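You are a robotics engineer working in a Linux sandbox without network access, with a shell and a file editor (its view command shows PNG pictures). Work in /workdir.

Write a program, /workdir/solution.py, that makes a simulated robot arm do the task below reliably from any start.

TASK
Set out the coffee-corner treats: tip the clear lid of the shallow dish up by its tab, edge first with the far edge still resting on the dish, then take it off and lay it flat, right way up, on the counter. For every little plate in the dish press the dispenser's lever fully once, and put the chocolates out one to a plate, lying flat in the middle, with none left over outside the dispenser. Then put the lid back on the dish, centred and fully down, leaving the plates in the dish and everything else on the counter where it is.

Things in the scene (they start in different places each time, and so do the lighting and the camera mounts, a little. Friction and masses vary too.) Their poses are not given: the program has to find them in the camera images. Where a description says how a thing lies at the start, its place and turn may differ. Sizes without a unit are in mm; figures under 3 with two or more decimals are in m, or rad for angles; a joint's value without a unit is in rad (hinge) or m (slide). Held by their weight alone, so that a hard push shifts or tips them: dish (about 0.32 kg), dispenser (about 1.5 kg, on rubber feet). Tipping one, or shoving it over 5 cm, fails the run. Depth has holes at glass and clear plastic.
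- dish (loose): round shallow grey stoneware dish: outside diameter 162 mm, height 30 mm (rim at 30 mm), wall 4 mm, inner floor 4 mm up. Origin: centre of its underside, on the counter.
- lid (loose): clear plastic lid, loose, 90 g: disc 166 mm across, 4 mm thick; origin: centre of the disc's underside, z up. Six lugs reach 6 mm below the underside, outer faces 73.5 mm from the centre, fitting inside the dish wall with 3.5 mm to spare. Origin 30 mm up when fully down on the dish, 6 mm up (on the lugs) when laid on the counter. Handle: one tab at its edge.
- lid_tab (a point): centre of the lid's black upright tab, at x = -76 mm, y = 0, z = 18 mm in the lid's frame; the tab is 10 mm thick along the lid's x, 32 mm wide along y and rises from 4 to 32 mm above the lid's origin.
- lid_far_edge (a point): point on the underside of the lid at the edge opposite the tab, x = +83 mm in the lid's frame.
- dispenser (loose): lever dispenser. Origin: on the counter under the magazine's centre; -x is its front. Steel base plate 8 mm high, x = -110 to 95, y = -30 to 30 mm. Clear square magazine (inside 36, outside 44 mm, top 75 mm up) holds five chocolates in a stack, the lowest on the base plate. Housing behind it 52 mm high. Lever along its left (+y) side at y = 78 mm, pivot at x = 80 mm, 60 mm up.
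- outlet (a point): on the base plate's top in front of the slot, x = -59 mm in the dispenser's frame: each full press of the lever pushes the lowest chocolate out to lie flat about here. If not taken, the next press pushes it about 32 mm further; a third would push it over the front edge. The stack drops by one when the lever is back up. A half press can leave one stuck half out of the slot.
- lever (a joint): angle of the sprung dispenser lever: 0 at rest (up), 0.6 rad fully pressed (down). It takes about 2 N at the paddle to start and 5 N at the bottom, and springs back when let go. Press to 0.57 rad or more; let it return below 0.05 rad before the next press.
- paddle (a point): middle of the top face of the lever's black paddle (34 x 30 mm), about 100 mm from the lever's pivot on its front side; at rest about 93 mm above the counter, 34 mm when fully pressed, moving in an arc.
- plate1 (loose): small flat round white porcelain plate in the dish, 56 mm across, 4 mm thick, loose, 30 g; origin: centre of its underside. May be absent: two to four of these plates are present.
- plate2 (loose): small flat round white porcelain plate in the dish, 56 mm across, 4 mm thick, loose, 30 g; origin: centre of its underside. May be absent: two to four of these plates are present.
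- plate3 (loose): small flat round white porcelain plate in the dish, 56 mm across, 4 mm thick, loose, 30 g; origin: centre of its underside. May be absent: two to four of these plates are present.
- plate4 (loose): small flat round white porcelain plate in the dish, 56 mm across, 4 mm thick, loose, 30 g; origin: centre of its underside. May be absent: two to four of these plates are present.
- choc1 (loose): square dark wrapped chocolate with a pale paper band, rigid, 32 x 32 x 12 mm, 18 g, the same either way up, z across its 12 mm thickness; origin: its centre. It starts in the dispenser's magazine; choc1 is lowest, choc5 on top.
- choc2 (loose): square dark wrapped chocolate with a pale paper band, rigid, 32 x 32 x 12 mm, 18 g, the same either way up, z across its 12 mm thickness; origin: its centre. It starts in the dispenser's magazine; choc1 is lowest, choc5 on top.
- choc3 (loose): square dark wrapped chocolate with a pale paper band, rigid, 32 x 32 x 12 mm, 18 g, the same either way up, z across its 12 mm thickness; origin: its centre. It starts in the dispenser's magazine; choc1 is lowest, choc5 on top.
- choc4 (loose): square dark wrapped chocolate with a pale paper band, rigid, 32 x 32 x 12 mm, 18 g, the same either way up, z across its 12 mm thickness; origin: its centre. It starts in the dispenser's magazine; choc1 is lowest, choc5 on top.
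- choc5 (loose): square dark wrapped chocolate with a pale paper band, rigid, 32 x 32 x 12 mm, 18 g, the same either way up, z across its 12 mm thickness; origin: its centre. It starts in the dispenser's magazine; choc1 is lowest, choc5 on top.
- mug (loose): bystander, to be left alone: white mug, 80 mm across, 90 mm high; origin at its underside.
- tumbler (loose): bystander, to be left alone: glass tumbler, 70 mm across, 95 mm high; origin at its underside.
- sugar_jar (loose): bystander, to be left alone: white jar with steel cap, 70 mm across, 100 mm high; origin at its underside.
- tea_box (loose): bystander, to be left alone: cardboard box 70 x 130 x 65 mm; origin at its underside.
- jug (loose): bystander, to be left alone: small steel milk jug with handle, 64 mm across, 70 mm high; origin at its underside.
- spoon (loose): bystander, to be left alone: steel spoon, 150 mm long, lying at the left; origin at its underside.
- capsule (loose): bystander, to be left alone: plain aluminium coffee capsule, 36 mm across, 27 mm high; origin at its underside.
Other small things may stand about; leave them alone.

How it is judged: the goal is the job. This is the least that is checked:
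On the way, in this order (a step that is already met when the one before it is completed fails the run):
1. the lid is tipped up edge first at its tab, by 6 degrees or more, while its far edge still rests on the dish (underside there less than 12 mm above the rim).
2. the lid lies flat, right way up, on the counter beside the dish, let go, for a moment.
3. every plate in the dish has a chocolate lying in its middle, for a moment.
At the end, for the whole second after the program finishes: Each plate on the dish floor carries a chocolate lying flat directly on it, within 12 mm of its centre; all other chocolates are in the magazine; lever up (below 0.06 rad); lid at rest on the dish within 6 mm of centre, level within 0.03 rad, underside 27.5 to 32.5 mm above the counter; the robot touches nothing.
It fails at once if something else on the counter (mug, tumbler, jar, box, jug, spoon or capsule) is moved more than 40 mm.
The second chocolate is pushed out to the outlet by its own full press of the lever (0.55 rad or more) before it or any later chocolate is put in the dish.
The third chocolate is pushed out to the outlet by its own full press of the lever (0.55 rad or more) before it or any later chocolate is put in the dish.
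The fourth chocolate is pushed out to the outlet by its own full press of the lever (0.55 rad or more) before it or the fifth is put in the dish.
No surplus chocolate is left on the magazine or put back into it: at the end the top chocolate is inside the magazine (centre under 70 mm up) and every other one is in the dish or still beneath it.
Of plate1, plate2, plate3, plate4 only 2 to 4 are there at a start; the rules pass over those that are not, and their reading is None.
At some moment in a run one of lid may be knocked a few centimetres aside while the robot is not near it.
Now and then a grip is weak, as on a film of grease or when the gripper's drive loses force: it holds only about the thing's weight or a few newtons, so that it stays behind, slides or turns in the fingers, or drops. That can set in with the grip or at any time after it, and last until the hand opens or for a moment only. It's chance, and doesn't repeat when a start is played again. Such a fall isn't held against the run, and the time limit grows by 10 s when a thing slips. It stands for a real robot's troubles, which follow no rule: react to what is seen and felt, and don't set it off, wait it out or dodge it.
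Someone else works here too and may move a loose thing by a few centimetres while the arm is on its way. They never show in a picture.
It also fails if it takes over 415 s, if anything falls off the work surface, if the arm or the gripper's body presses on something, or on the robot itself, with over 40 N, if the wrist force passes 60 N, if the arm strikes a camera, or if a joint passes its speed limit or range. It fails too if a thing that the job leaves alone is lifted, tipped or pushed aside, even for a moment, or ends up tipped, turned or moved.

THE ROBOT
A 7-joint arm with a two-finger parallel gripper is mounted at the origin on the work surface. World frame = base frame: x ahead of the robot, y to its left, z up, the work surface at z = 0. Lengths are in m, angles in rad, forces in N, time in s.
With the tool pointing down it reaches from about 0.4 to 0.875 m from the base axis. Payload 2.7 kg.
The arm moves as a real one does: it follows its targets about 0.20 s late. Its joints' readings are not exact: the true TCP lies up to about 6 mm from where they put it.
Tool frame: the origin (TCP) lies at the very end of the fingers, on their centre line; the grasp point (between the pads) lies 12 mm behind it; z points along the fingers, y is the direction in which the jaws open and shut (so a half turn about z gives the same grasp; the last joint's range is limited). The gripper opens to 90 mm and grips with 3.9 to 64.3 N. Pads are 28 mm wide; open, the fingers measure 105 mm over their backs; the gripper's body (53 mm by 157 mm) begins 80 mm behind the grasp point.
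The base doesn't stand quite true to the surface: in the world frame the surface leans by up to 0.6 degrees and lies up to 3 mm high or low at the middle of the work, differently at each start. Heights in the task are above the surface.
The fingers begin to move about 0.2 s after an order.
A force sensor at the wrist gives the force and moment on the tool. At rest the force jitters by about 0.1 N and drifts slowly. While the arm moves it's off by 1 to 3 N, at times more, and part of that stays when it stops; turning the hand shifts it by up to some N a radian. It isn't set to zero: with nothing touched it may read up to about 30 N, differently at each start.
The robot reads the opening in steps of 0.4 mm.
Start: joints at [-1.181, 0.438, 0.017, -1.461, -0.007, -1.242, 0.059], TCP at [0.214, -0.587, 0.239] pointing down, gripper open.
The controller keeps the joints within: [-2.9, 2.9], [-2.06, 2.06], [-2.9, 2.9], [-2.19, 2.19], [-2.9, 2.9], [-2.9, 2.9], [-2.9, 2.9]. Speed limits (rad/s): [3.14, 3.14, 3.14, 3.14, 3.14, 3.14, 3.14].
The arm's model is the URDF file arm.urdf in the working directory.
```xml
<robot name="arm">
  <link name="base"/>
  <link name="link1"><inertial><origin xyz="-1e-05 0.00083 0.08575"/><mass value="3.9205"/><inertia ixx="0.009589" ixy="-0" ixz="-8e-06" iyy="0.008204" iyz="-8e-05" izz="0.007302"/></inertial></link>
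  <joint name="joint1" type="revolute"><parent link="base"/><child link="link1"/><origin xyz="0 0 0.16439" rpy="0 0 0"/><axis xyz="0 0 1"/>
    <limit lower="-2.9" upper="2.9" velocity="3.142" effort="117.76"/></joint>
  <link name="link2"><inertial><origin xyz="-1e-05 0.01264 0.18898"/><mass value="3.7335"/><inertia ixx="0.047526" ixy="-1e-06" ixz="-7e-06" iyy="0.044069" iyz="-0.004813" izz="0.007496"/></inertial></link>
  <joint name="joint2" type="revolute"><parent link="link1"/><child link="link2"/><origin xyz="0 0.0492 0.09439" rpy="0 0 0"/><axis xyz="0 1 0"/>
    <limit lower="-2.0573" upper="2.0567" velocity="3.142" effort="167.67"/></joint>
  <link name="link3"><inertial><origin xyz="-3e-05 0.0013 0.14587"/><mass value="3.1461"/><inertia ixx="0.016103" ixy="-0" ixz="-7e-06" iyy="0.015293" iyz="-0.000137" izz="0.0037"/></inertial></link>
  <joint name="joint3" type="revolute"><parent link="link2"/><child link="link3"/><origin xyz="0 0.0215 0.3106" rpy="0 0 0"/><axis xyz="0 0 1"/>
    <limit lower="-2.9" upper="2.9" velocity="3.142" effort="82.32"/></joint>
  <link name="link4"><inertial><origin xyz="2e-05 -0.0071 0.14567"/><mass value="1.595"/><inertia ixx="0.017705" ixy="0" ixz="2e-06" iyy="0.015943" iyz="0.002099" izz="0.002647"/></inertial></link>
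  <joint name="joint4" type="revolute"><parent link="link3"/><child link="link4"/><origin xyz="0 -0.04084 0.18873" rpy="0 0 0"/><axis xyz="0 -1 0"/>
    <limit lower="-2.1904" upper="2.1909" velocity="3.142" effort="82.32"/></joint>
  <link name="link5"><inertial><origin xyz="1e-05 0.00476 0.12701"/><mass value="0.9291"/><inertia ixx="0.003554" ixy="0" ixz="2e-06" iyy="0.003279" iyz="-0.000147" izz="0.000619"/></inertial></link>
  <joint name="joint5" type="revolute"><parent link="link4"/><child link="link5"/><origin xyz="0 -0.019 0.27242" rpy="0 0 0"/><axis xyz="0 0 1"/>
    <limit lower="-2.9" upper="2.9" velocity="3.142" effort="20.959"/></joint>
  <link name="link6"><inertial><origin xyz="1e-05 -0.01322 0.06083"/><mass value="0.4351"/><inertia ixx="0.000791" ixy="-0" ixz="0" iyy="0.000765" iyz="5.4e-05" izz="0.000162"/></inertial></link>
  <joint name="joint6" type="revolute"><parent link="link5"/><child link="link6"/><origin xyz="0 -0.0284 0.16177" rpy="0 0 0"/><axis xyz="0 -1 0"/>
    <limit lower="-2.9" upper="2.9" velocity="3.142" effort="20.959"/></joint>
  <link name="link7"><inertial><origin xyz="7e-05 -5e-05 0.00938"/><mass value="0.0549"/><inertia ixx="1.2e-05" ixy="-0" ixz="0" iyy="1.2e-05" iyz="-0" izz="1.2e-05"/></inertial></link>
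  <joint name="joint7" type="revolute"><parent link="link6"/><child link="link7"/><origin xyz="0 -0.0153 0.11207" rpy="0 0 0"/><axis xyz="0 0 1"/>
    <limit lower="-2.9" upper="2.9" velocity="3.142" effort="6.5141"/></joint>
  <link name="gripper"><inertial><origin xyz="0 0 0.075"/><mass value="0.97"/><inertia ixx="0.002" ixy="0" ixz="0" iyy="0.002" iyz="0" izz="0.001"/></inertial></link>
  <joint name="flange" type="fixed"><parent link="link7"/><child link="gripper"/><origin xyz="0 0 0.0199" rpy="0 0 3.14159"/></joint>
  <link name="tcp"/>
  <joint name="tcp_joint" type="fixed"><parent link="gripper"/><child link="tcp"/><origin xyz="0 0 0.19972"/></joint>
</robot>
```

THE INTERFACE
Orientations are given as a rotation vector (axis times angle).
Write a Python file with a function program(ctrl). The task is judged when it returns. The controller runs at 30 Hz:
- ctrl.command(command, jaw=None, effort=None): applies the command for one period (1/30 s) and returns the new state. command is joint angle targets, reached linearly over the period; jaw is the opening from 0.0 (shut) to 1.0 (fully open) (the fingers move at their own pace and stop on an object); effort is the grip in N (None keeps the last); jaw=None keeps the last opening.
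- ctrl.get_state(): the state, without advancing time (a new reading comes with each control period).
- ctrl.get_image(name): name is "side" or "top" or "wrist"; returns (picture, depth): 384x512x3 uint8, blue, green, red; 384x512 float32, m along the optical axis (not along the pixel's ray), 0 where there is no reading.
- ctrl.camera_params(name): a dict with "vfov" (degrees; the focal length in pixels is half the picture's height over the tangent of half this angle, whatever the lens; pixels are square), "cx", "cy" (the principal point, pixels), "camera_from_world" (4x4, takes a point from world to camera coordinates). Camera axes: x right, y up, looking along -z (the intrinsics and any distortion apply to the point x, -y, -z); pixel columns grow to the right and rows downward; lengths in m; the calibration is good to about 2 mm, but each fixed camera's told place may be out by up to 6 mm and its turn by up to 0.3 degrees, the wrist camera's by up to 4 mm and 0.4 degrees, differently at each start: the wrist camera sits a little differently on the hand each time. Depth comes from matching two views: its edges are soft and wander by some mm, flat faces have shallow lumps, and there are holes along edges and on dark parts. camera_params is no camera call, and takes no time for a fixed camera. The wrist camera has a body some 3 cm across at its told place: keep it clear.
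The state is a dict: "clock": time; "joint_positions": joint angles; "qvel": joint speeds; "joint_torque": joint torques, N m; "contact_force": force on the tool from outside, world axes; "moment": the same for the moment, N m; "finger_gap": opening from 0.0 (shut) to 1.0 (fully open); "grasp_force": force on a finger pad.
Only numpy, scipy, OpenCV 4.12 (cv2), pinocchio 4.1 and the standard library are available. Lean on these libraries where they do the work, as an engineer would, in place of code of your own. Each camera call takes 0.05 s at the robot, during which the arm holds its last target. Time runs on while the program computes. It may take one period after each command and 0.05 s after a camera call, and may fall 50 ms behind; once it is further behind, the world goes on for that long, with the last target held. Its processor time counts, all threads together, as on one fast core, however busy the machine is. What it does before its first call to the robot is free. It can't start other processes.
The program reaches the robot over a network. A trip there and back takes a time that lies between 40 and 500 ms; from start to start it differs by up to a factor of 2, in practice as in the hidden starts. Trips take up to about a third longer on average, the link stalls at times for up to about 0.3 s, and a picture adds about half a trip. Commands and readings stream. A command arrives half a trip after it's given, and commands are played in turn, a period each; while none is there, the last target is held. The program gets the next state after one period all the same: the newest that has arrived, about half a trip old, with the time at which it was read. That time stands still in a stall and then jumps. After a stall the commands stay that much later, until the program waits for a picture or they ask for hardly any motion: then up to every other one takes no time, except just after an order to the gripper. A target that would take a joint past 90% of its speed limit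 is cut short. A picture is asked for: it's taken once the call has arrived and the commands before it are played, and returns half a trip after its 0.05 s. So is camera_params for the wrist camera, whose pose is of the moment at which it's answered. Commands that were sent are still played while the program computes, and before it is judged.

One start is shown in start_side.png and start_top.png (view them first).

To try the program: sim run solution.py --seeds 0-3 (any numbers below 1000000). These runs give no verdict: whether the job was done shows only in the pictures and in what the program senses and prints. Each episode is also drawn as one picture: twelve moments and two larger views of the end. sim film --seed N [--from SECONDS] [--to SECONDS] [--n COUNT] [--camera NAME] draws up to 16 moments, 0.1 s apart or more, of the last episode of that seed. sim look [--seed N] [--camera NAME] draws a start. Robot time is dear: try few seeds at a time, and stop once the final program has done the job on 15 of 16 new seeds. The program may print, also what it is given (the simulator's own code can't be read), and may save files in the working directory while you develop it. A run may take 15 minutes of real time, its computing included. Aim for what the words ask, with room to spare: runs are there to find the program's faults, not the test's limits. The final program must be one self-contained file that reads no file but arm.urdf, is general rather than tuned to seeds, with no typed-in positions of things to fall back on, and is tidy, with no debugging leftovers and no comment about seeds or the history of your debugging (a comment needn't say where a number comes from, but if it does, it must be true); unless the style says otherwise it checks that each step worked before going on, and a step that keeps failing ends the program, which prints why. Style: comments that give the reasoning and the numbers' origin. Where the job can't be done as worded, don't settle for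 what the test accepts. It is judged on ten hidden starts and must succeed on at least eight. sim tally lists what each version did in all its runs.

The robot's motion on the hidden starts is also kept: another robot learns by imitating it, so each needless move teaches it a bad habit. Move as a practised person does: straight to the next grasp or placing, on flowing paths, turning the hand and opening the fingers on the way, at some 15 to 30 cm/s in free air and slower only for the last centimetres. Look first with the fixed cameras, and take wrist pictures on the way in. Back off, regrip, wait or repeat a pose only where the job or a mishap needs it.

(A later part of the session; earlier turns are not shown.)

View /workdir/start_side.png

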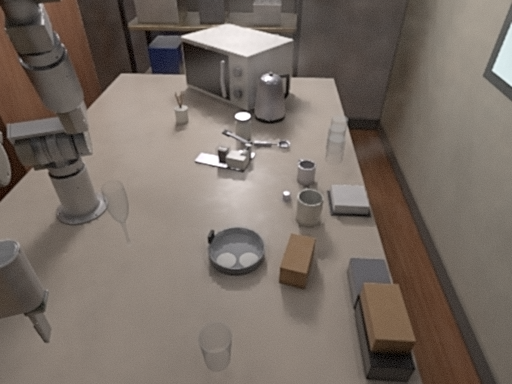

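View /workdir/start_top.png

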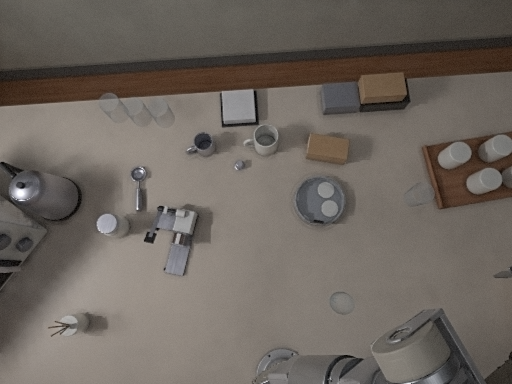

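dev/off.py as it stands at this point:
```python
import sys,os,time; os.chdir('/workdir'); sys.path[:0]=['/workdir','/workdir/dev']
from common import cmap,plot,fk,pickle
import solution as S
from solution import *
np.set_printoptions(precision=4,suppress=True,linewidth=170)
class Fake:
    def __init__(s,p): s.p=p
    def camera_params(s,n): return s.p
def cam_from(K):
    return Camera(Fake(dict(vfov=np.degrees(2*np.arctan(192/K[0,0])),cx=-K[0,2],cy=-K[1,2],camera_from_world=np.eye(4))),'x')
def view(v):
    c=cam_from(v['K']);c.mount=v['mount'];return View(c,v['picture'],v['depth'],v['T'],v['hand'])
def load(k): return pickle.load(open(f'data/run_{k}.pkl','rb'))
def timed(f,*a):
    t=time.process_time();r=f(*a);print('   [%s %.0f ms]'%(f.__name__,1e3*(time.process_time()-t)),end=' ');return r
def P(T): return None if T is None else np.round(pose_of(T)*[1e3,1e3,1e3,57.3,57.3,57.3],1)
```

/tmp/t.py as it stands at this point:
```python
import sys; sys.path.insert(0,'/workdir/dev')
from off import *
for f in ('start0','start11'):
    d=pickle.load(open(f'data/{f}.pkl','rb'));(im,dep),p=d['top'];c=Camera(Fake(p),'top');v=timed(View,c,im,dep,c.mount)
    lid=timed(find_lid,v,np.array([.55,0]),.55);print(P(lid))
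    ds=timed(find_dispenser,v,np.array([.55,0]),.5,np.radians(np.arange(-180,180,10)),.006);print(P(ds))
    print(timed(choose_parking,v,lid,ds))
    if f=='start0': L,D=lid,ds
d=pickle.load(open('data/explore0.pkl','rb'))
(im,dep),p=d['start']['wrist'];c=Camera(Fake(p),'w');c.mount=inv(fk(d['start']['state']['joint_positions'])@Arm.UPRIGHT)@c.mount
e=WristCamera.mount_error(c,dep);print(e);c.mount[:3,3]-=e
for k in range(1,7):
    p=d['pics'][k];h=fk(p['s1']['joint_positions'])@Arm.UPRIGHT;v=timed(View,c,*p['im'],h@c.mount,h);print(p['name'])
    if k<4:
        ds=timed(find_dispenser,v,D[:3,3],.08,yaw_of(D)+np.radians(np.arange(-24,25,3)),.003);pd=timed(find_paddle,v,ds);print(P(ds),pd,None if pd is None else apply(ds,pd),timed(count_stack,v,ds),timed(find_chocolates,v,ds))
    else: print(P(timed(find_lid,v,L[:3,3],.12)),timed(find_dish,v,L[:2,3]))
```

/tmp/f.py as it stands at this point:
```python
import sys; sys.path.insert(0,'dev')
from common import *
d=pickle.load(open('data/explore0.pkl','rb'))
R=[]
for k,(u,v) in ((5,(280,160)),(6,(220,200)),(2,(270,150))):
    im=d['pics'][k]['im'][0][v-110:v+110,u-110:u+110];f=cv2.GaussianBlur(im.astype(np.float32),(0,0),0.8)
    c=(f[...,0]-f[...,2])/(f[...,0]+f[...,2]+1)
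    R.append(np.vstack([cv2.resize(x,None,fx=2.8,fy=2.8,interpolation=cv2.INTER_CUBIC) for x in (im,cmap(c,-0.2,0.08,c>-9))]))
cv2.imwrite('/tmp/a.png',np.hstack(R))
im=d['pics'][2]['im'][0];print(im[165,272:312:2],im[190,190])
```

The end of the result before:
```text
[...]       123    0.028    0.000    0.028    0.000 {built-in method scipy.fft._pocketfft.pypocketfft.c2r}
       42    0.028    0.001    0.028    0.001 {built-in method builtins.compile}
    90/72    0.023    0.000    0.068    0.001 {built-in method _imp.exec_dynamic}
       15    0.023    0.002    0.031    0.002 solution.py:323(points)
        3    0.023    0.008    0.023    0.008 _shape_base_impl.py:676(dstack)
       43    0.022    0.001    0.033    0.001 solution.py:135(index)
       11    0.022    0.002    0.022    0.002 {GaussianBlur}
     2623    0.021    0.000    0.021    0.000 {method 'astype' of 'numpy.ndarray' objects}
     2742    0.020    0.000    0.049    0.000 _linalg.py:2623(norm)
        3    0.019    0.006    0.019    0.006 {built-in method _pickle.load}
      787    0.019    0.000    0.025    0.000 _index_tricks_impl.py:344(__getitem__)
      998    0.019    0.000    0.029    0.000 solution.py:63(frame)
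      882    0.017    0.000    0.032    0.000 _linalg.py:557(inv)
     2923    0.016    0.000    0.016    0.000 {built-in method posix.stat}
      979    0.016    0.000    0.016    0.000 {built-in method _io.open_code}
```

```bash
cd /workdir; cat > dev/go.sh <<'E'
#!/bin/bash
# usage: go.sh seeds [extra.py]
cd /workdir; cat solution.py dev/recorder.py $2 > dev/run.py; sim run dev/run.py --seeds $1
E
chmod +x dev/go.sh; time dev/go.sh 0
```

```text
seed 0: ran (78.03 s, 0.76 s of it while the program computed)
  peaks (forces smoothed over 0.04 s; joint_speed as a share of its limit): {'wrist_N': 9.09, 'joint_speed': 0.39}; upsets: ['lid knocked at 51.5 s']
  printed:
    mount error [-2.16 -1.05  2.27]
    score 2.501324
       9.4 s  lid tipped by 11.9 degrees, far edge -2.8 mm over the rim
      13.2 s  lid let go, 0.1 N on the hand
    score 3.3311062
      20.1 s  lever pressed with 6.3 N
      22.0 s  lever pressed with 8.5 N
      24.1 s  4 left in the magazine
      29.9 s  plate [471. 309.] []
      29.9 s  plate [410. 244.] []
      29.9 s  plate [410. 306.] []
      29.9 s  held [0.4 0.  2.7] 0.5
    score 3.3373444
      38.6 s  lever pressed with 9.2 N
      40.7 s  3 left in the magazine
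      46.4 s  plate [409. 244.] []
      46.4 s  plate [470. 309.] [np.float64(3.4)]
      46.4 s  plate [409. 306.] []
      46.4 s  held [-0.1  0.   2.8] 0.2
    score 3.3387105
      55.1 s  lever pressed with 8.5 N
      57.2 s  2 left in the magazine
      62.8 s  plate [470. 309.] [np.float64(3.6)]
      62.8 s  plate [409. 244.] []
      62.8 s  plate [409. 306.] [np.float64(0.5)]
      62.8 s  held [-0.3  0.   2.7] 0.5
      66.0 s  plate [409. 243.] [np.float64(1.5)]
      66.0 s  plate [470. 308.] [np.float64(3.5)]
      66.0 s  plate [409. 305.] [np.float64(0.6)]
      74.9 s  lid let go, -0.1 N on the hand
      76.5 s  lid 0.6 mm off centre, 29.4 mm up
      76.5 s  done: 3 chocolates served and the lid back on
    log 318917
seed 0 drawn, picture: /workdir/pics/film_14_0.png
1 run

real	2m36.221s
user	0m0.054s
sys	0m0.031s
```

View /workdir/pics/film_14_0.png

```bash
cd /workdir; cat > dev/show.py <<'E'
import sys; sys.path.insert(0,'/workdir/dev')
from off import *
L=load(sys.argv[1]);V=L['views']
idx=[int(a) for a in sys.argv[2].split(',')] if len(sys.argv)>2 else range(len(V))
I=[]
for i in idx:
    im=V[i]['picture'].copy();cv2.putText(im,f"{i} {V[i]['clock']:.1f}",(5,375),0,0.8,(0,255,255),2);I.append(im if len(idx)<=9 else cv2.resize(im,(384,288),interpolation=cv2.INTER_AREA))
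n=3 if len(idx)<=9 else 5
while len(I)%n: I.append(0*I[0])
cv2.imwrite('/tmp/a.png',np.vstack([np.hstack(I[k:k+n]) for k in range(0,len(I),n)]))
St=L['steps'];t=np.array([s[2]['clock'] for s in St]);M=np.array([fk(s[2]['joint_positions'])[:3,3] for s in St]);F=np.array([s[2]['contact_force'] for s in St]);F-=F[0]
sp=np.linalg.norm(np.gradient(M,axis=0),axis=1)/np.maximum(np.gradient(t),0.02)
plot([[(t,M[:,2])],[(t,sp)],[(t,F[:,2])],[(t,np.array([s[2]['finger_gap']*90 for s in St])),(t,np.array([s[2]['grasp_force'] for s in St]))]],W=1800)
E
python3 dev/show.py 318917
```

View /tmp/a.png

View /tmp/p.png

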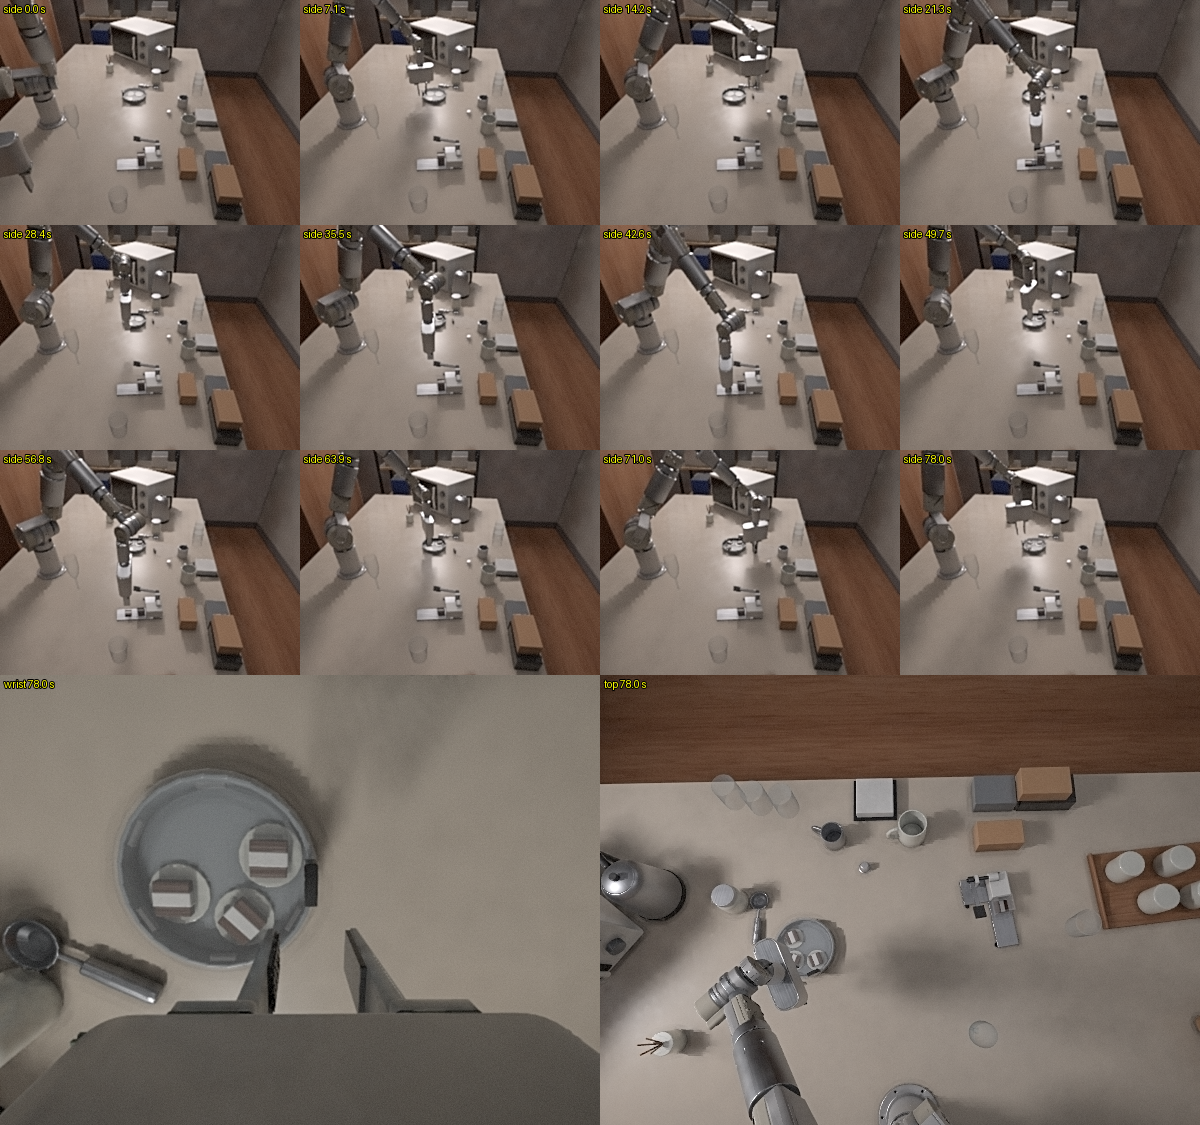

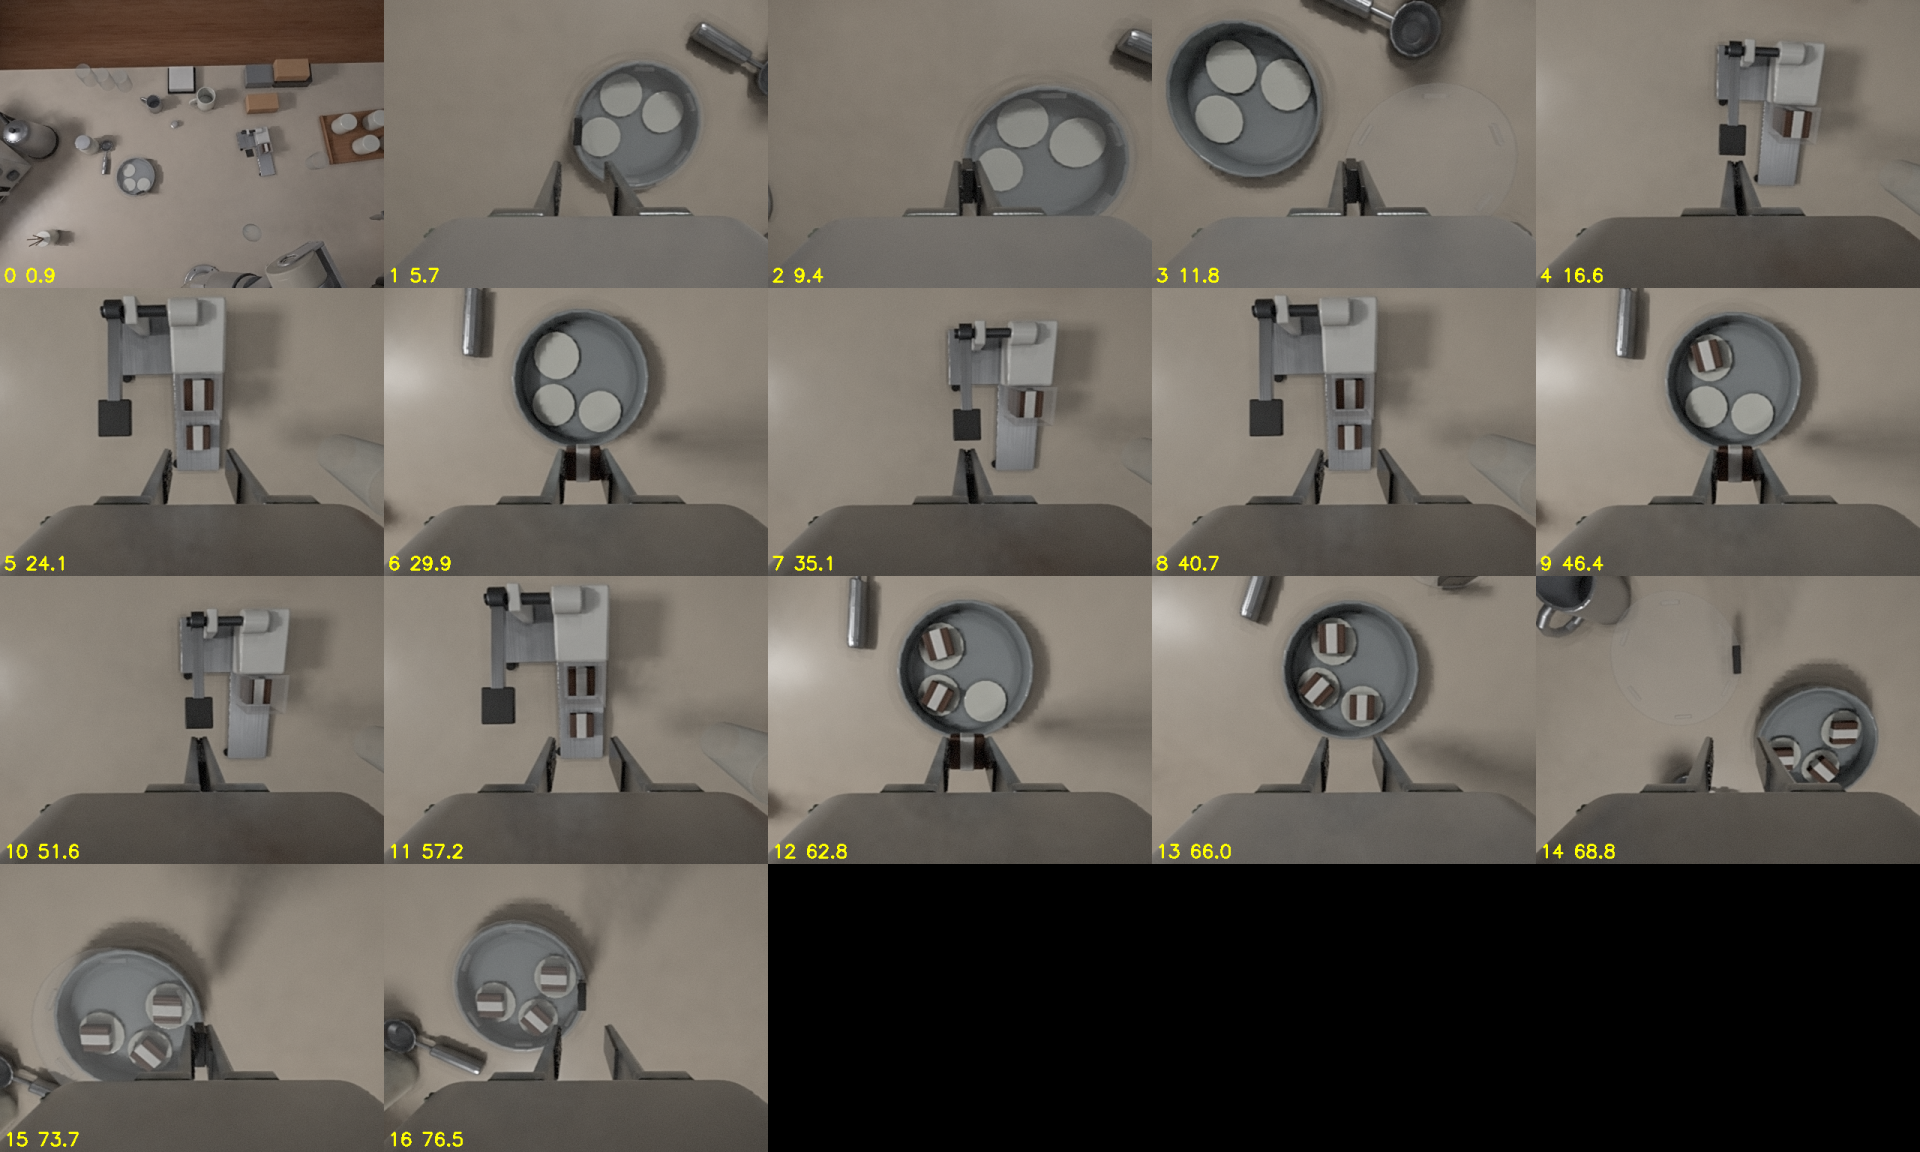

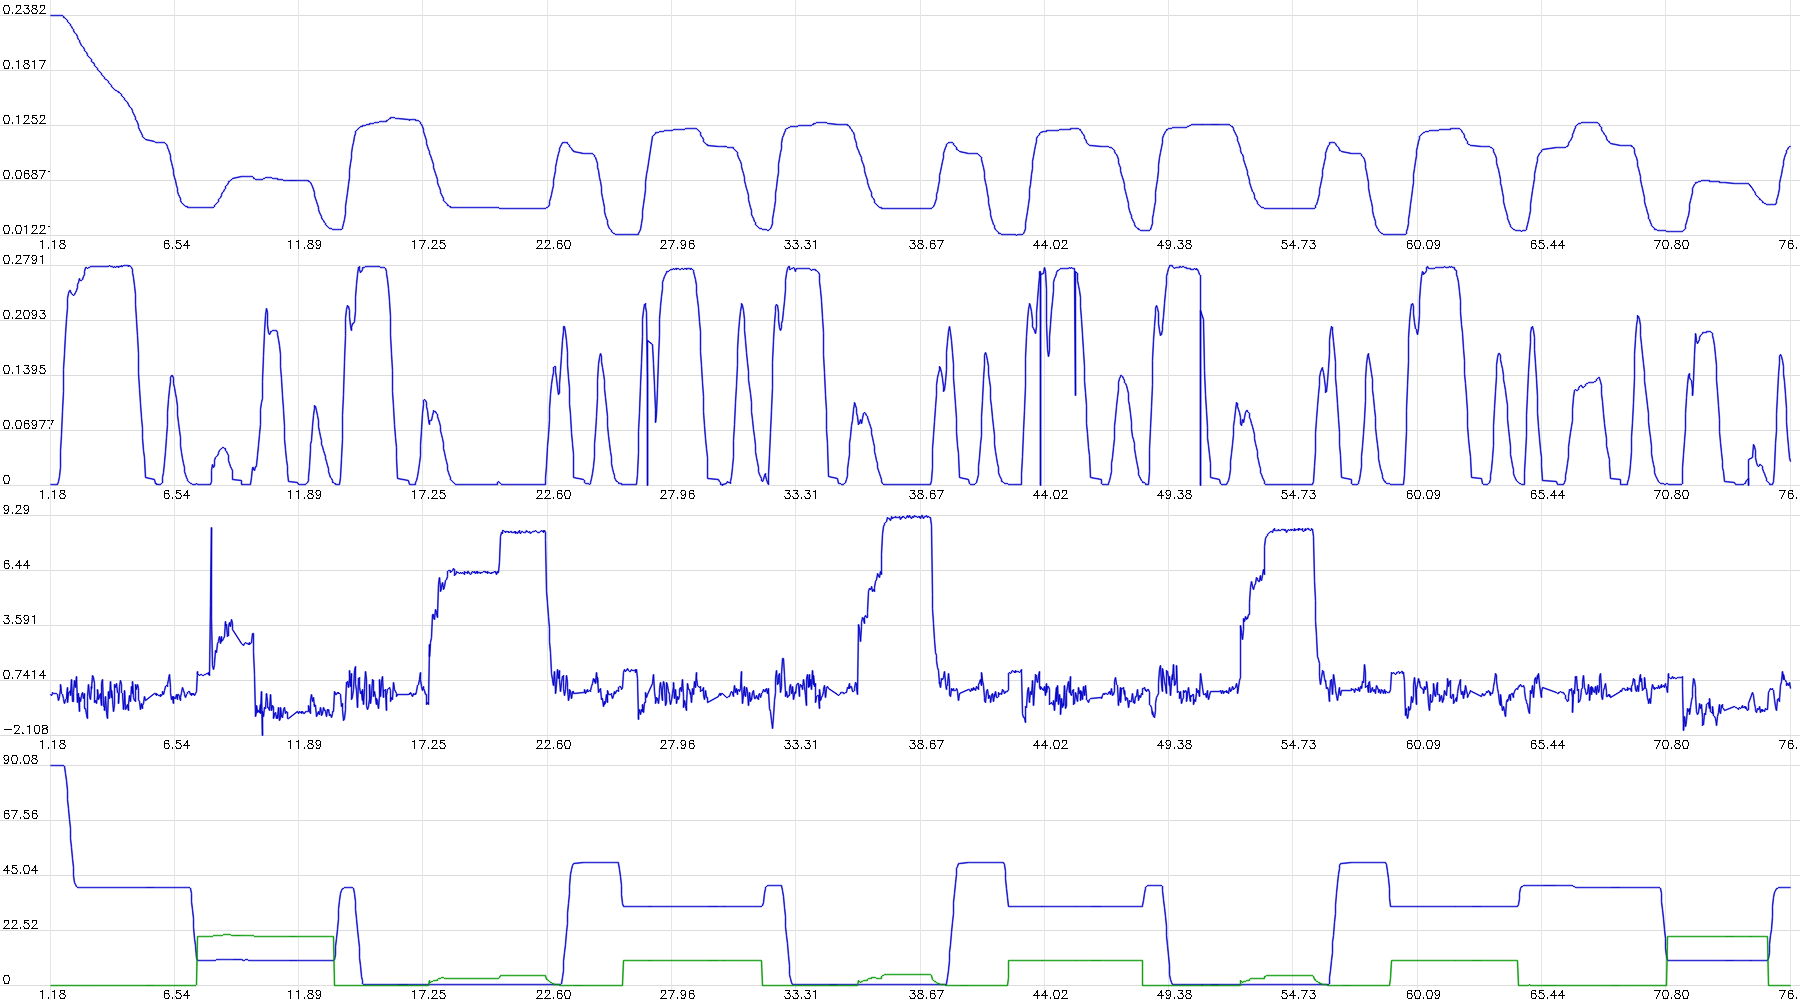

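```bash
cd /workdir; cat > dev/trace.py <<'E'
import sys; sys.path.insert(0,'/workdir/dev')
from off import *
L=load(sys.argv[1]);a,b=float(sys.argv[2]),float(sys.argv[3]);k=int(sys.argv[4]) if len(sys.argv)>4 else 2
f0=None
for p,o,s in L['steps'][::k]:
    if a<=s['clock']<=b:
        f0=s['contact_force'] if f0 is None else f0
        m=pose_of(fk(s['joint_positions'])@Arm.UPRIGHT);sc=np.array([1e3]*3+[57.3]*3)
        print('%.2f'%s['clock'],np.round(p*sc,1),np.round((m-p)*sc,1),np.round(s['contact_force']-f0,1),'%.0f %.1f %.1f'%(o*1e3,s['finger_gap']*90,s['grasp_force']))
E
python3 dev/trace.py 318917 6.6 9.2; echo; python3 dev/trace.py 318917 35.5 39.5 3; echo;  python3 dev/trace.py 318917 31 32.6; cat > /tmp/t.py <<'E'
import sys; sys.path.insert(0,'/workdir/dev')
from off import *
L=load(sys.argv[1]);v=view(L['views'][0])
lid=find_lid(v,np.array([.55,0]),.55);ds=find_dispenser(v,np.array([.55,0]),.5,np.radians(np.arange(-180,180,10)),.006);print(P(lid),P(ds),choose_parking(v,lid,ds))
h=cv2.medianBlur(np.where(v.solid,v.height,0).astype(np.float32),3)
im=cmap(h,-0.008,0.008,~v.glass);im[np.abs(h)>0.0055]=255
cv2.imwrite('/tmp/a.png',cv2.resize(im,None,fx=3,fy=3,interpolation=cv2.INTER_NEAREST))
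E
python3 /tmp/t.py 318917
```

View /tmp/a.png

```text
6.62 [370.2 247.2  40.6  -0.1   0.2 111.3] [ 0.6 -1.1 22.7  0.1  0.1  0.2] [0. 0. 0.] 40 40.1 0.0
6.69 [370.2 247.2  40.2  -0.1   0.2 111.3] [ 0.  -0.6 16.5  0.   0.1  0.1] [ 1.1 -0.   0. ] 40 40.1 0.0
6.76 [370.2 247.2  40.2  -0.1   0.2 111.3] [-0.2 -0.4 11.2  0.   0.1  0. ] [ 0.1 -0.2 -0.1] 40 40.1 0.0
6.83 [370.2 247.2  40.1  -0.1   0.2 111.3] [-0.3 -0.3  7.3 -0.   0.1 -0. ] [ 0.6 -0.2 -0.1] 0 40.1 0.0
6.89 [370.2 247.2  40.1  -0.1   0.2 111.3] [-0.2 -0.3  4.5 -0.   0.1 -0. ] [ 0.4 -0.2  0.4] 0 40.1 0.0
6.96 [370.2 247.2  40.1  -0.1   0.2 111.3] [-0.1 -0.2  2.7 -0.   0.  -0. ] [ 0.1 -0.3  0.1] 0 40.1 0.0
7.03 [370.2 247.2  40.1  -0.1   0.2 111.3] [ 0.  -0.1  1.6  0.   0.  -0. ] [ 0.3 -0.3 -0.2] 0 40.1 0.0
7.09 [370.2 247.2  40.1  -0.1   0.2 111.3] [ 0.1 -0.1  0.9  0.   0.  -0. ] [ 0.1 -0.   0.1] 0 40.1 0.0
7.15 [370.2 247.2  40.1  -0.1   0.2 111.3] [ 0.1  0.   0.6  0.  -0.  -0. ] [ 0.3 -0.   0.2] 0 40.1 0.0
7.22 [370.2 247.2  40.1  -0.1   0.2 111.3] [ 0.1  0.   0.4  0.  -0.  -0. ] [ 0.3 -0.   0. ] 0 39.7 0.0
7.29 [370.2 247.2  40.1  -0.1   0.2 111.3] [ 0.1  0.1  0.3  0.  -0.  -0. ] [ 0.3 -0.  -0. ] 0 34.4 0.0
7.36 [370.2 247.2  40.1  -0.1   0.2 111.3] [ 0.1  0.1  0.2  0.  -0.  -0. ] [ 0.4 -0.2  0. ] 0 27.1 0.0
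7.42 [370.2 247.2  40.1  -0.1   0.2 111.3] [ 0.1  0.1  0.2  0.  -0.  -0. ] [ 0.3 -0.1 -0. ] 0 19.1 0.0
7.49 [370.2 247.2  40.1  -0.1   0.2 111.3] [ 0.1  0.1  0.1  0.  -0.  -0. ] [0.8 0.2 0.2] 0 11.1 0.1
7.56 [370.2 247.2  40.1  -0.1   0.2 111.3] [ 0.2  0.1  0.1  0.  -0.  -0. ] [ 0.6 -0.3  1.1] 0 9.9 20.0
7.62 [370.2 247.2  40.1  -0.1   0.2 111.3] [ 0.2  0.1  0.2  0.  -0.  -0. ] [ 0.5 -0.3  1. ] 0 9.9 20.0
7.69 [370.2 247.2  40.2  -0.1   0.2 111.3] [ 0.2  0.1  0.1  0.  -0.  -0. ] [ 0.7 -0.2  1.1] 0 9.9 20.0
7.76 [370.2 247.2  40.5  -0.1   0.3 111.3] [ 0.1  0.1 -0.2  0.1 -0.2 -0. ] [ 0.6 -0.3  1. ] 0 9.9 20.0
7.83 [370.2 247.2  41.3  -0.3   0.6 111.3] [ 0.1  0.1 -1.1  0.2 -0.5 -0. ] [ 0.6 -0.3  1.1] 0 9.9 20.0
7.89 [370.4 247.3  43.   -0.5   1.2 111.3] [-0.   0.  -2.7  0.4 -1.  -0. ] [ 0.6 -0.3  1.1] 0 9.9 20.0
7.96 [370.6 247.3  45.3  -0.8   2.1 111.3] [-0.2 -0.  -5.1  0.8 -1.9 -0. ] [ 0.6 -0.3  1.1] 0 9.9 20.0
8.02 [370.8 247.5  48.3  -1.2   3.1 111.3] [-0.5 -0.2 -8.   1.2 -3.  -0. ] [ 0.6 -0.3  1.1] 0 9.9 20.0
8.08 [371.2 247.6  51.5  -1.7   4.3 111.3] [ -0.9  -0.3 -11.2   1.6  -4.1  -0. ] [ 0.1 -0.3  4.7] 0 9.9 20.0
8.16 [371.6 247.7  54.7  -2.2   5.5 111.3] [ -1.5  -0.7 -14.4   2.   -5.2   0.1] [1.9 0.2 4. ] 0 9.9 20.0
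8.22 [372.1 247.9  57.9  -2.6   6.6 111.3] [ -3.2  -1.8 -17.4   2.2  -6.    0.3] [1.2 0.7 1.3] 0 9.9 20.1
8.29 [372.6 248.1  61.1  -3.1   7.8 111.3] [ -4.5  -1.8 -18.9   2.2  -6.4   0.4] [ 1.6 -1.1  1.6] 0 9.9 20.2
8.36 [373.2 248.4  64.2  -3.5   9.  111.3] [ -4.9  -1.5 -19.8   2.4  -6.8   0.5] [ 0.7 -1.6  2.2] 0 10.3 20.3
8.43 [373.8 248.6  67.1  -3.9  10.  111.3] [ -5.4  -1.5 -20.1   2.4  -6.9   0.5] [ 0.3 -1.3  2.8] 0 10.3 20.3
8.49 [374.2 248.8  69.4  -4.3  10.9 111.3] [ -5.6  -1.6 -19.7   2.3  -6.7   0.5] [-0.  -1.1  3. ] 0 10.3 20.4
8.56 [374.6 248.9  71.   -4.5  11.5 111.3] [ -5.6  -1.6 -18.3   2.1  -6.2   0.5] [-0.3 -1.3  3. ] 0 10.3 20.4
8.62 [374.8 249.   71.9  -4.6  11.8 111.3] [ -5.3  -1.5 -16.1   1.7  -5.4   0.5] [-0.4 -1.7  2.8] 0 10.3 20.5
8.68 [374.8 249.   72.2  -4.7  11.9 111.3] [ -4.9  -1.3 -13.7   1.4  -4.5   0.5] [-0.4 -1.2  3. ] 0 10.3 20.5
8.76 [374.9 249.   72.2  -4.7  11.9 111.3] [ -4.2  -1.  -10.3   0.9  -3.3   0.5] [ 0.2 -0.7  3.6] 0 10.3 20.5
8.82 [374.9 249.   72.2  -4.7  11.9 111.3] [-3.6 -0.7 -8.   0.6 -2.5  0.5] [-0.2 -0.5  3. ] 0 10.3 20.5
8.89 [374.9 249.   72.2  -4.7  11.9 111.3] [-2.5 -0.2 -5.5  0.3 -1.6  0.5] [ 0.2 -0.7  3.5] 0 10.3 20.5
8.96 [374.9 249.   72.2  -4.7  11.9 111.3] [-2.1  0.1 -3.7  0.1 -1.   0.4] [ 0.1 -0.8  3.5] 0 10.3 20.5
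9.03 [374.9 249.   72.2  -4.7  11.9 111.3] [-1.7  0.3 -2.4 -0.  -0.6  0.3] [ 0.  -0.4  3.7] 0 10.3 20.4

35.59 [ 512.8 -202.   101.7    0.4    0.3    7. ] [-23.4  -3.   23.    0.   -0.2   0. ] [0. 0. 0.] 0 0.4 0.0
35.69 [ 513.3 -201.9   93.     0.4    0.3    7. ] [-20.2  -4.   29.1   0.1  -0.2  -0.2] [0.2 0.2 0.1] 0 0.4 0.0
35.78 [ 513.3 -201.9   84.4    0.4    0.3    7. ] [-14.8  -3.1  33.1   0.2   0.1  -0.3] [ 0.2  0.6 -0.2] 0 0.4 0.0
35.89 [ 513.2 -201.8   75.7    0.4    0.3    7. ] [-7.1 -1.7 33.7  0.2  0.1 -0.3] [0.5 0.  0.3] 0 0.4 0.0
35.99 [ 513.2 -201.7   67.1    0.4    0.3    7. ] [-2.9 -0.5 34.   0.2  0.1 -0.2] [ 0.1  0.1 -0.3] 0 0.4 0.0
36.09 [ 513.1 -201.7   58.6    0.4    0.3    7. ] [ 0.3 -0.6 35.3  0.1 -0.1 -0.2] [-1.1  0.6  2.4] 0 0.4 1.0
36.19 [ 513.1 -201.6   51.     0.4    0.3    7. ] [ 3.  -1.2 35.6 -0.  -0.3 -0.1] [-2.5  0.   3.7] 0 0.4 1.6
36.28 [ 513.1 -201.6   45.2    0.4    0.3    7. ] [ 1.9 -1.2 33.2 -0.  -0.2 -0. ] [-3.1 -1.7  3.7] 0 0.4 1.8
36.39 [ 513.1 -201.6   41.3    0.4    0.3    7. ] [ 1.  -1.2 27.4 -0.1 -0.1 -0. ] [-3.2 -2.3  3.7] 0 0.4 2.0
36.49 [ 513.  -201.6   39.1    0.4    0.3    7. ] [ 0.8 -1.1 21.3 -0.  -0.1 -0. ] [-2.7 -2.8  5.1] 0 0.4 2.8
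36.59 [ 513.  -201.5   38.3    0.4    0.3    7. ] [ 1.2 -1.  14.9 -0.  -0.1 -0.1] [-1.3 -0.8  5.2] 0 0.4 2.9
36.69 [ 513.  -201.5   38.2    0.4    0.3    7. ] [ 1.8 -0.9  9.3 -0.1 -0.2 -0. ] [-0.3 -1.5  5. ] 0 0.4 2.9
36.78 [ 513.  -201.5   38.2    0.4    0.3    7. ] [ 2.5 -0.8  5.7 -0.1 -0.3 -0. ] [ 0.5 -1.   5.6] 0 0.4 2.9
36.88 [ 513.  -201.5   38.2    0.4    0.3    7. ] [ 3.  -0.7  3.2 -0.1 -0.3 -0. ] [ 1.2 -0.7  5.8] 0 0.4 2.8
36.99 [ 513.  -201.5   38.2    0.4    0.3    7. ] [ 3.3 -0.7  1.9 -0.1 -0.4  0. ] [ 1.6 -0.7  5.9] 0 0.4 2.8
37.09 [ 513.  -201.5   38.2    0.4    0.3    7. ] [ 3.3 -0.7  1.6 -0.1 -0.4  0. ] [ 0.7 -0.6  8.4] 0 0.4 4.1
37.18 [ 513.  -201.5   38.2    0.4    0.3    7. ] [ 3.4 -0.7  1.6 -0.1 -0.4  0. ] [ 0.3 -0.5  8.6] 0 0.4 4.2
37.29 [ 513.  -201.5   38.2    0.4    0.3    7. ] [ 3.4 -0.7  1.6 -0.1 -0.4  0. ] [ 0.2 -0.4  8.8] 0 0.4 4.3
37.39 [ 513.  -201.5   38.2    0.4    0.3    7. ] [ 3.4 -0.7  1.6 -0.1 -0.4  0. ] [ 0.1 -0.5  8.7] 0 0.4 4.3
37.49 [ 513.  -201.5   38.2    0.4    0.3    7. ] [ 3.4 -0.7  1.6 -0.1 -0.4  0. ] [ 0.1 -0.5  8.8] 0 0.4 4.4
37.59 [ 513.  -201.5   38.2    0.4    0.3    7. ] [ 3.4 -0.7  1.6 -0.1 -0.4  0. ] [ 0.1 -0.5  8.9] 0 0.4 4.4
37.69 [ 513.  -201.5   38.2    0.4    0.3    7. ] [ 3.4 -0.7  1.6 -0.1 -0.4  0. ] [ 0.1 -0.4  8.8] 0 0.4 4.4
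37.79 [ 513.  -201.5   38.2    0.4    0.3    7. ] [ 3.4 -0.7  1.6 -0.1 -0.4  0. ] [ 0.1 -0.4  8.9] 0 0.4 4.4
37.89 [ 513.  -201.5   38.2    0.4    0.3    7. ] [ 3.4 -0.7  1.6 -0.1 -0.4  0. ] [ 0.2 -0.4  8.9] 0 0.4 4.4
37.99 [ 513.  -201.5   38.2    0.4    0.3    7. ] [ 3.4 -0.7  1.6 -0.1 -0.4  0. ] [ 0.1 -0.4  8.9] 0 0.4 4.4
38.09 [ 513.  -201.5   38.2    0.4    0.3    7. ] [ 3.4 -0.7  1.6 -0.1 -0.4  0. ] [ 0.1 -0.4  8.9] 0 0.4 4.4
38.19 [ 513.  -201.5   38.2    0.4    0.3    7. ] [ 3.4 -0.7  1.6 -0.1 -0.4  0. ] [ 0.1 -0.5  8.9] 0 0.4 4.4
38.28 [ 513.  -201.5   38.2    0.4    0.3    7. ] [ 3.4 -0.7  1.6 -0.1 -0.4  0. ] [ 0.1 -0.4  8.8] 0 0.4 4.4
38.39 [ 513.  -201.5   38.2    0.4    0.3    7. ] [ 3.4 -0.7  1.6 -0.1 -0.4  0. ] [ 0.1 -0.5  8.8] 0 0.4 4.4
38.49 [ 513.  -201.5   38.2    0.4    0.3    7. ] [ 3.4 -0.7  1.6 -0.1 -0.4  0. ] [ 0.1 -0.4  8.9] 0 0.4 4.4
38.59 [ 513.  -201.5   38.2    0.4    0.3    7. ] [ 3.4 -0.7  1.6 -0.1 -0.4  0. ] [ 0.2 -0.5  8.9] 0 0.4 4.4
38.69 [ 513.  -201.5   38.6    0.4    0.3    7. ] [ 3.4 -0.7  1.2 -0.1 -0.4  0. ] [ 0.1 -0.5  8.8] 0 0.4 4.4
38.79 [ 513.1 -201.5   41.4    0.4    0.3    7. ] [ 3.3 -0.7 -1.7 -0.1 -0.4  0. ] [ 0.1 -0.5  8.9] 0 0.4 4.4
38.89 [ 513.2 -201.5   48.9    0.4    0.3    7. ] [ 3.2 -0.7 -9.1 -0.1 -0.4  0. ] [ 0.1 -0.5  8.9] 0 0.4 4.4
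38.99 [ 513.4 -201.5   60.3    0.4    0.3    7. ] [  3.1  -0.7 -20.6  -0.1  -0.4   0. ] [ 0.1 -0.4  8.9] 0 0.4 4.4
39.09 [ 513.6 -201.5   73.5    0.4    0.3    7. ] [  2.8  -0.7 -33.7  -0.1  -0.4   0. ] [ 0.1 -0.4  8.9] 0 0.4 4.4
39.19 [ 513.8 -201.6   86.7    0.4    0.3    7. ] [  2.4  -0.6 -46.7  -0.1  -0.4   0. ] [ 3.5 -1.8  4.9] 0 0.4 2.3
39.29 [ 512.9 -203.1   98.8    0.4    0.3    7. ] [ -0.2   2.1 -55.    0.1   0.1   0. ] [ 2.  -1.4  2.5] 0 0.4 1.6
39.39 [ 508.2 -210.4  107.1    0.4    0.3    7. ] [  2.   10.  -53.    0.2   0.5   0. ] [-0.4 -1.8  1.4] 0 0.4 0.9
39.49 [ 498.7 -225.6  109.6    0.4    0.3    7. ] [ 11.8  25.2 -41.6   0.1   0.5   0. ] [-0.9  0.8  0.2] 50 0.4 0.4

31.06 [470.3 308.4  19.2   0.4   0.   23.3] [-35.6 -11.2  55.8   0.2   0.2  -5.1] [0. 0. 0.] 0 32.1 10.0
31.12 [470.3 308.4  17.7   0.4   0.   23.3] [-24.7  -5.9  50.3   0.2   0.2  -3.5] [ 0.3 -0.2  0. ] 0 32.1 10.0
31.19 [470.3 308.4  16.9   0.4   0.   23.3] [-16.1  -1.8  43.5   0.3   0.2  -2.3] [0.3 0.1 0.3] 0 32.1 10.0
31.26 [470.3 308.4  16.5   0.4   0.   23.3] [-10.1   0.8  35.9   0.3   0.1  -1.4] [ 0.4  0.7 -0.6] 0 32.1 10.0
31.32 [470.3 308.4  16.4   0.4   0.   23.3] [-6.2  1.8 28.   0.2  0.1 -0.7] [ 0.3 -0.4  0.1] 0 32.1 10.0
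31.39 [470.3 308.4  16.4   0.4   0.   23.3] [-4.2  1.7 20.6  0.1  0.1 -0.4] [-0.3 -0.4 -0.2] 41 32.1 10.0
31.46 [470.3 308.4  16.4   0.4   0.   23.3] [-2.6  1.5 14.5  0.1  0.1 -0.2] [-0.5 -0.3  0.1] 41 32.1 10.0
31.52 [470.3 308.4  16.4   0.4   0.   23.3] [-1.2  1.5 10.   0.1  0.  -0.1] [-0.1 -0.5 -0.2] 41 32.1 10.0
31.59 [470.3 308.4  16.4   0.4   0.   23.3] [-0.   1.5  6.8  0.1 -0.  -0.1] [-0.3 -0.6 -0.2] 41 32.1 10.0
31.66 [470.3 308.4  17.2   0.4   0.   23.3] [ 0.8  1.6  3.9  0.1 -0.1 -0. ] [ 0.  -0.4 -0.2] 41 32.1 10.0
31.73 [470.3 308.4  20.1   0.4   0.   23.3] [ 1.4  1.7 -0.4  0.1 -0.1 -0. ] [-0.2 -0.4 -0.1] 41 32.1 10.0
31.79 [470.3 308.4  26.8   0.4   0.   23.3] [ 1.8  1.7 -7.9  0.2 -0.2 -0. ] [-0.1 -0.4 -0.2] 41 32.1 10.0
31.86 [470.3 308.4  37.8   0.4   0.   23.3] [  2.    1.7 -19.3   0.2  -0.2  -0. ] [-0.1 -0.5  0. ] 41 32.1 10.0
31.92 [470.3 308.4  52.5   0.4   0.   23.3] [  2.1   1.7 -34.3   0.2  -0.2  -0. ] [ 0.1 -0.3  0.2] 41 34.0 0.0
31.99 [470.3 308.3  69.3   0.4   0.   23.3] [  1.5   1.2 -51.6   0.1  -0.1  -0. ] [-0.  -0.5  0.1] 41 39.3 0.0
32.05 [470.3 307.6  86.2   0.4   0.   23.3] [  1.    1.6 -68.8   0.1  -0.1   0. ] [-0.2 -0.4  0.3] 41 40.5 0.0
32.12 [470.4 304.5 100.9   0.4   0.   23.2] [  0.7   4.6 -83.6   0.1  -0.1   0.1] [-0.1 -0.4  0.3] 41 40.8 0.0
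32.19 [470.7 297.6 111.9   0.4   0.   22.9] [ -0.1  11.  -94.4  -0.    0.    0.3] [ 0.1 -0.3 -0.8] 41 40.8 0.0
32.26 [471.  286.2 118.7   0.4   0.   22.6] [ -3.   20.5 -98.   -0.3   0.4   0.7] [ 0.3 -0.3 -1.4] 0 40.8 0.0
32.33 [471.6 270.9 121.7   0.4   0.   22.1] [ -5.6  34.2 -93.2  -0.5   0.6   1.2] [-0.7 -1.7 -1.8] 0 40.8 0.0
32.39 [472.2 253.4 122.6   0.4   0.   21.5] [ -6.1  51.7 -81.8  -0.5   0.6   1.8] [-0.2 -0.6 -0.3] 0 40.8 0.0
32.46 [472.8 235.1 122.7   0.4   0.   21. ] [ -5.9  70.3 -67.4  -0.4   0.5   2.4] [-0.7  0.1  0.8] 0 40.8 0.0
32.52 [473.4 216.7 122.9   0.4   0.   20.4] [ -5.6  88.  -52.3  -0.4   0.4   3. ] [-0.2 -0.   0.5] 0 40.8 0.0
32.59 [474.  198.4 123.    0.4   0.   19.8] [ -5.5 103.9 -38.1  -0.3   0.3   3.5] [-0.5 -0.4  0.9] 0 40.8 0.0
score 2.501324
[444.2 279.1  35.9   0.3   0.   24.4] [ 550.  -276.     3.9    0.3    0.    10. ] [0.6392 0.2841]
```

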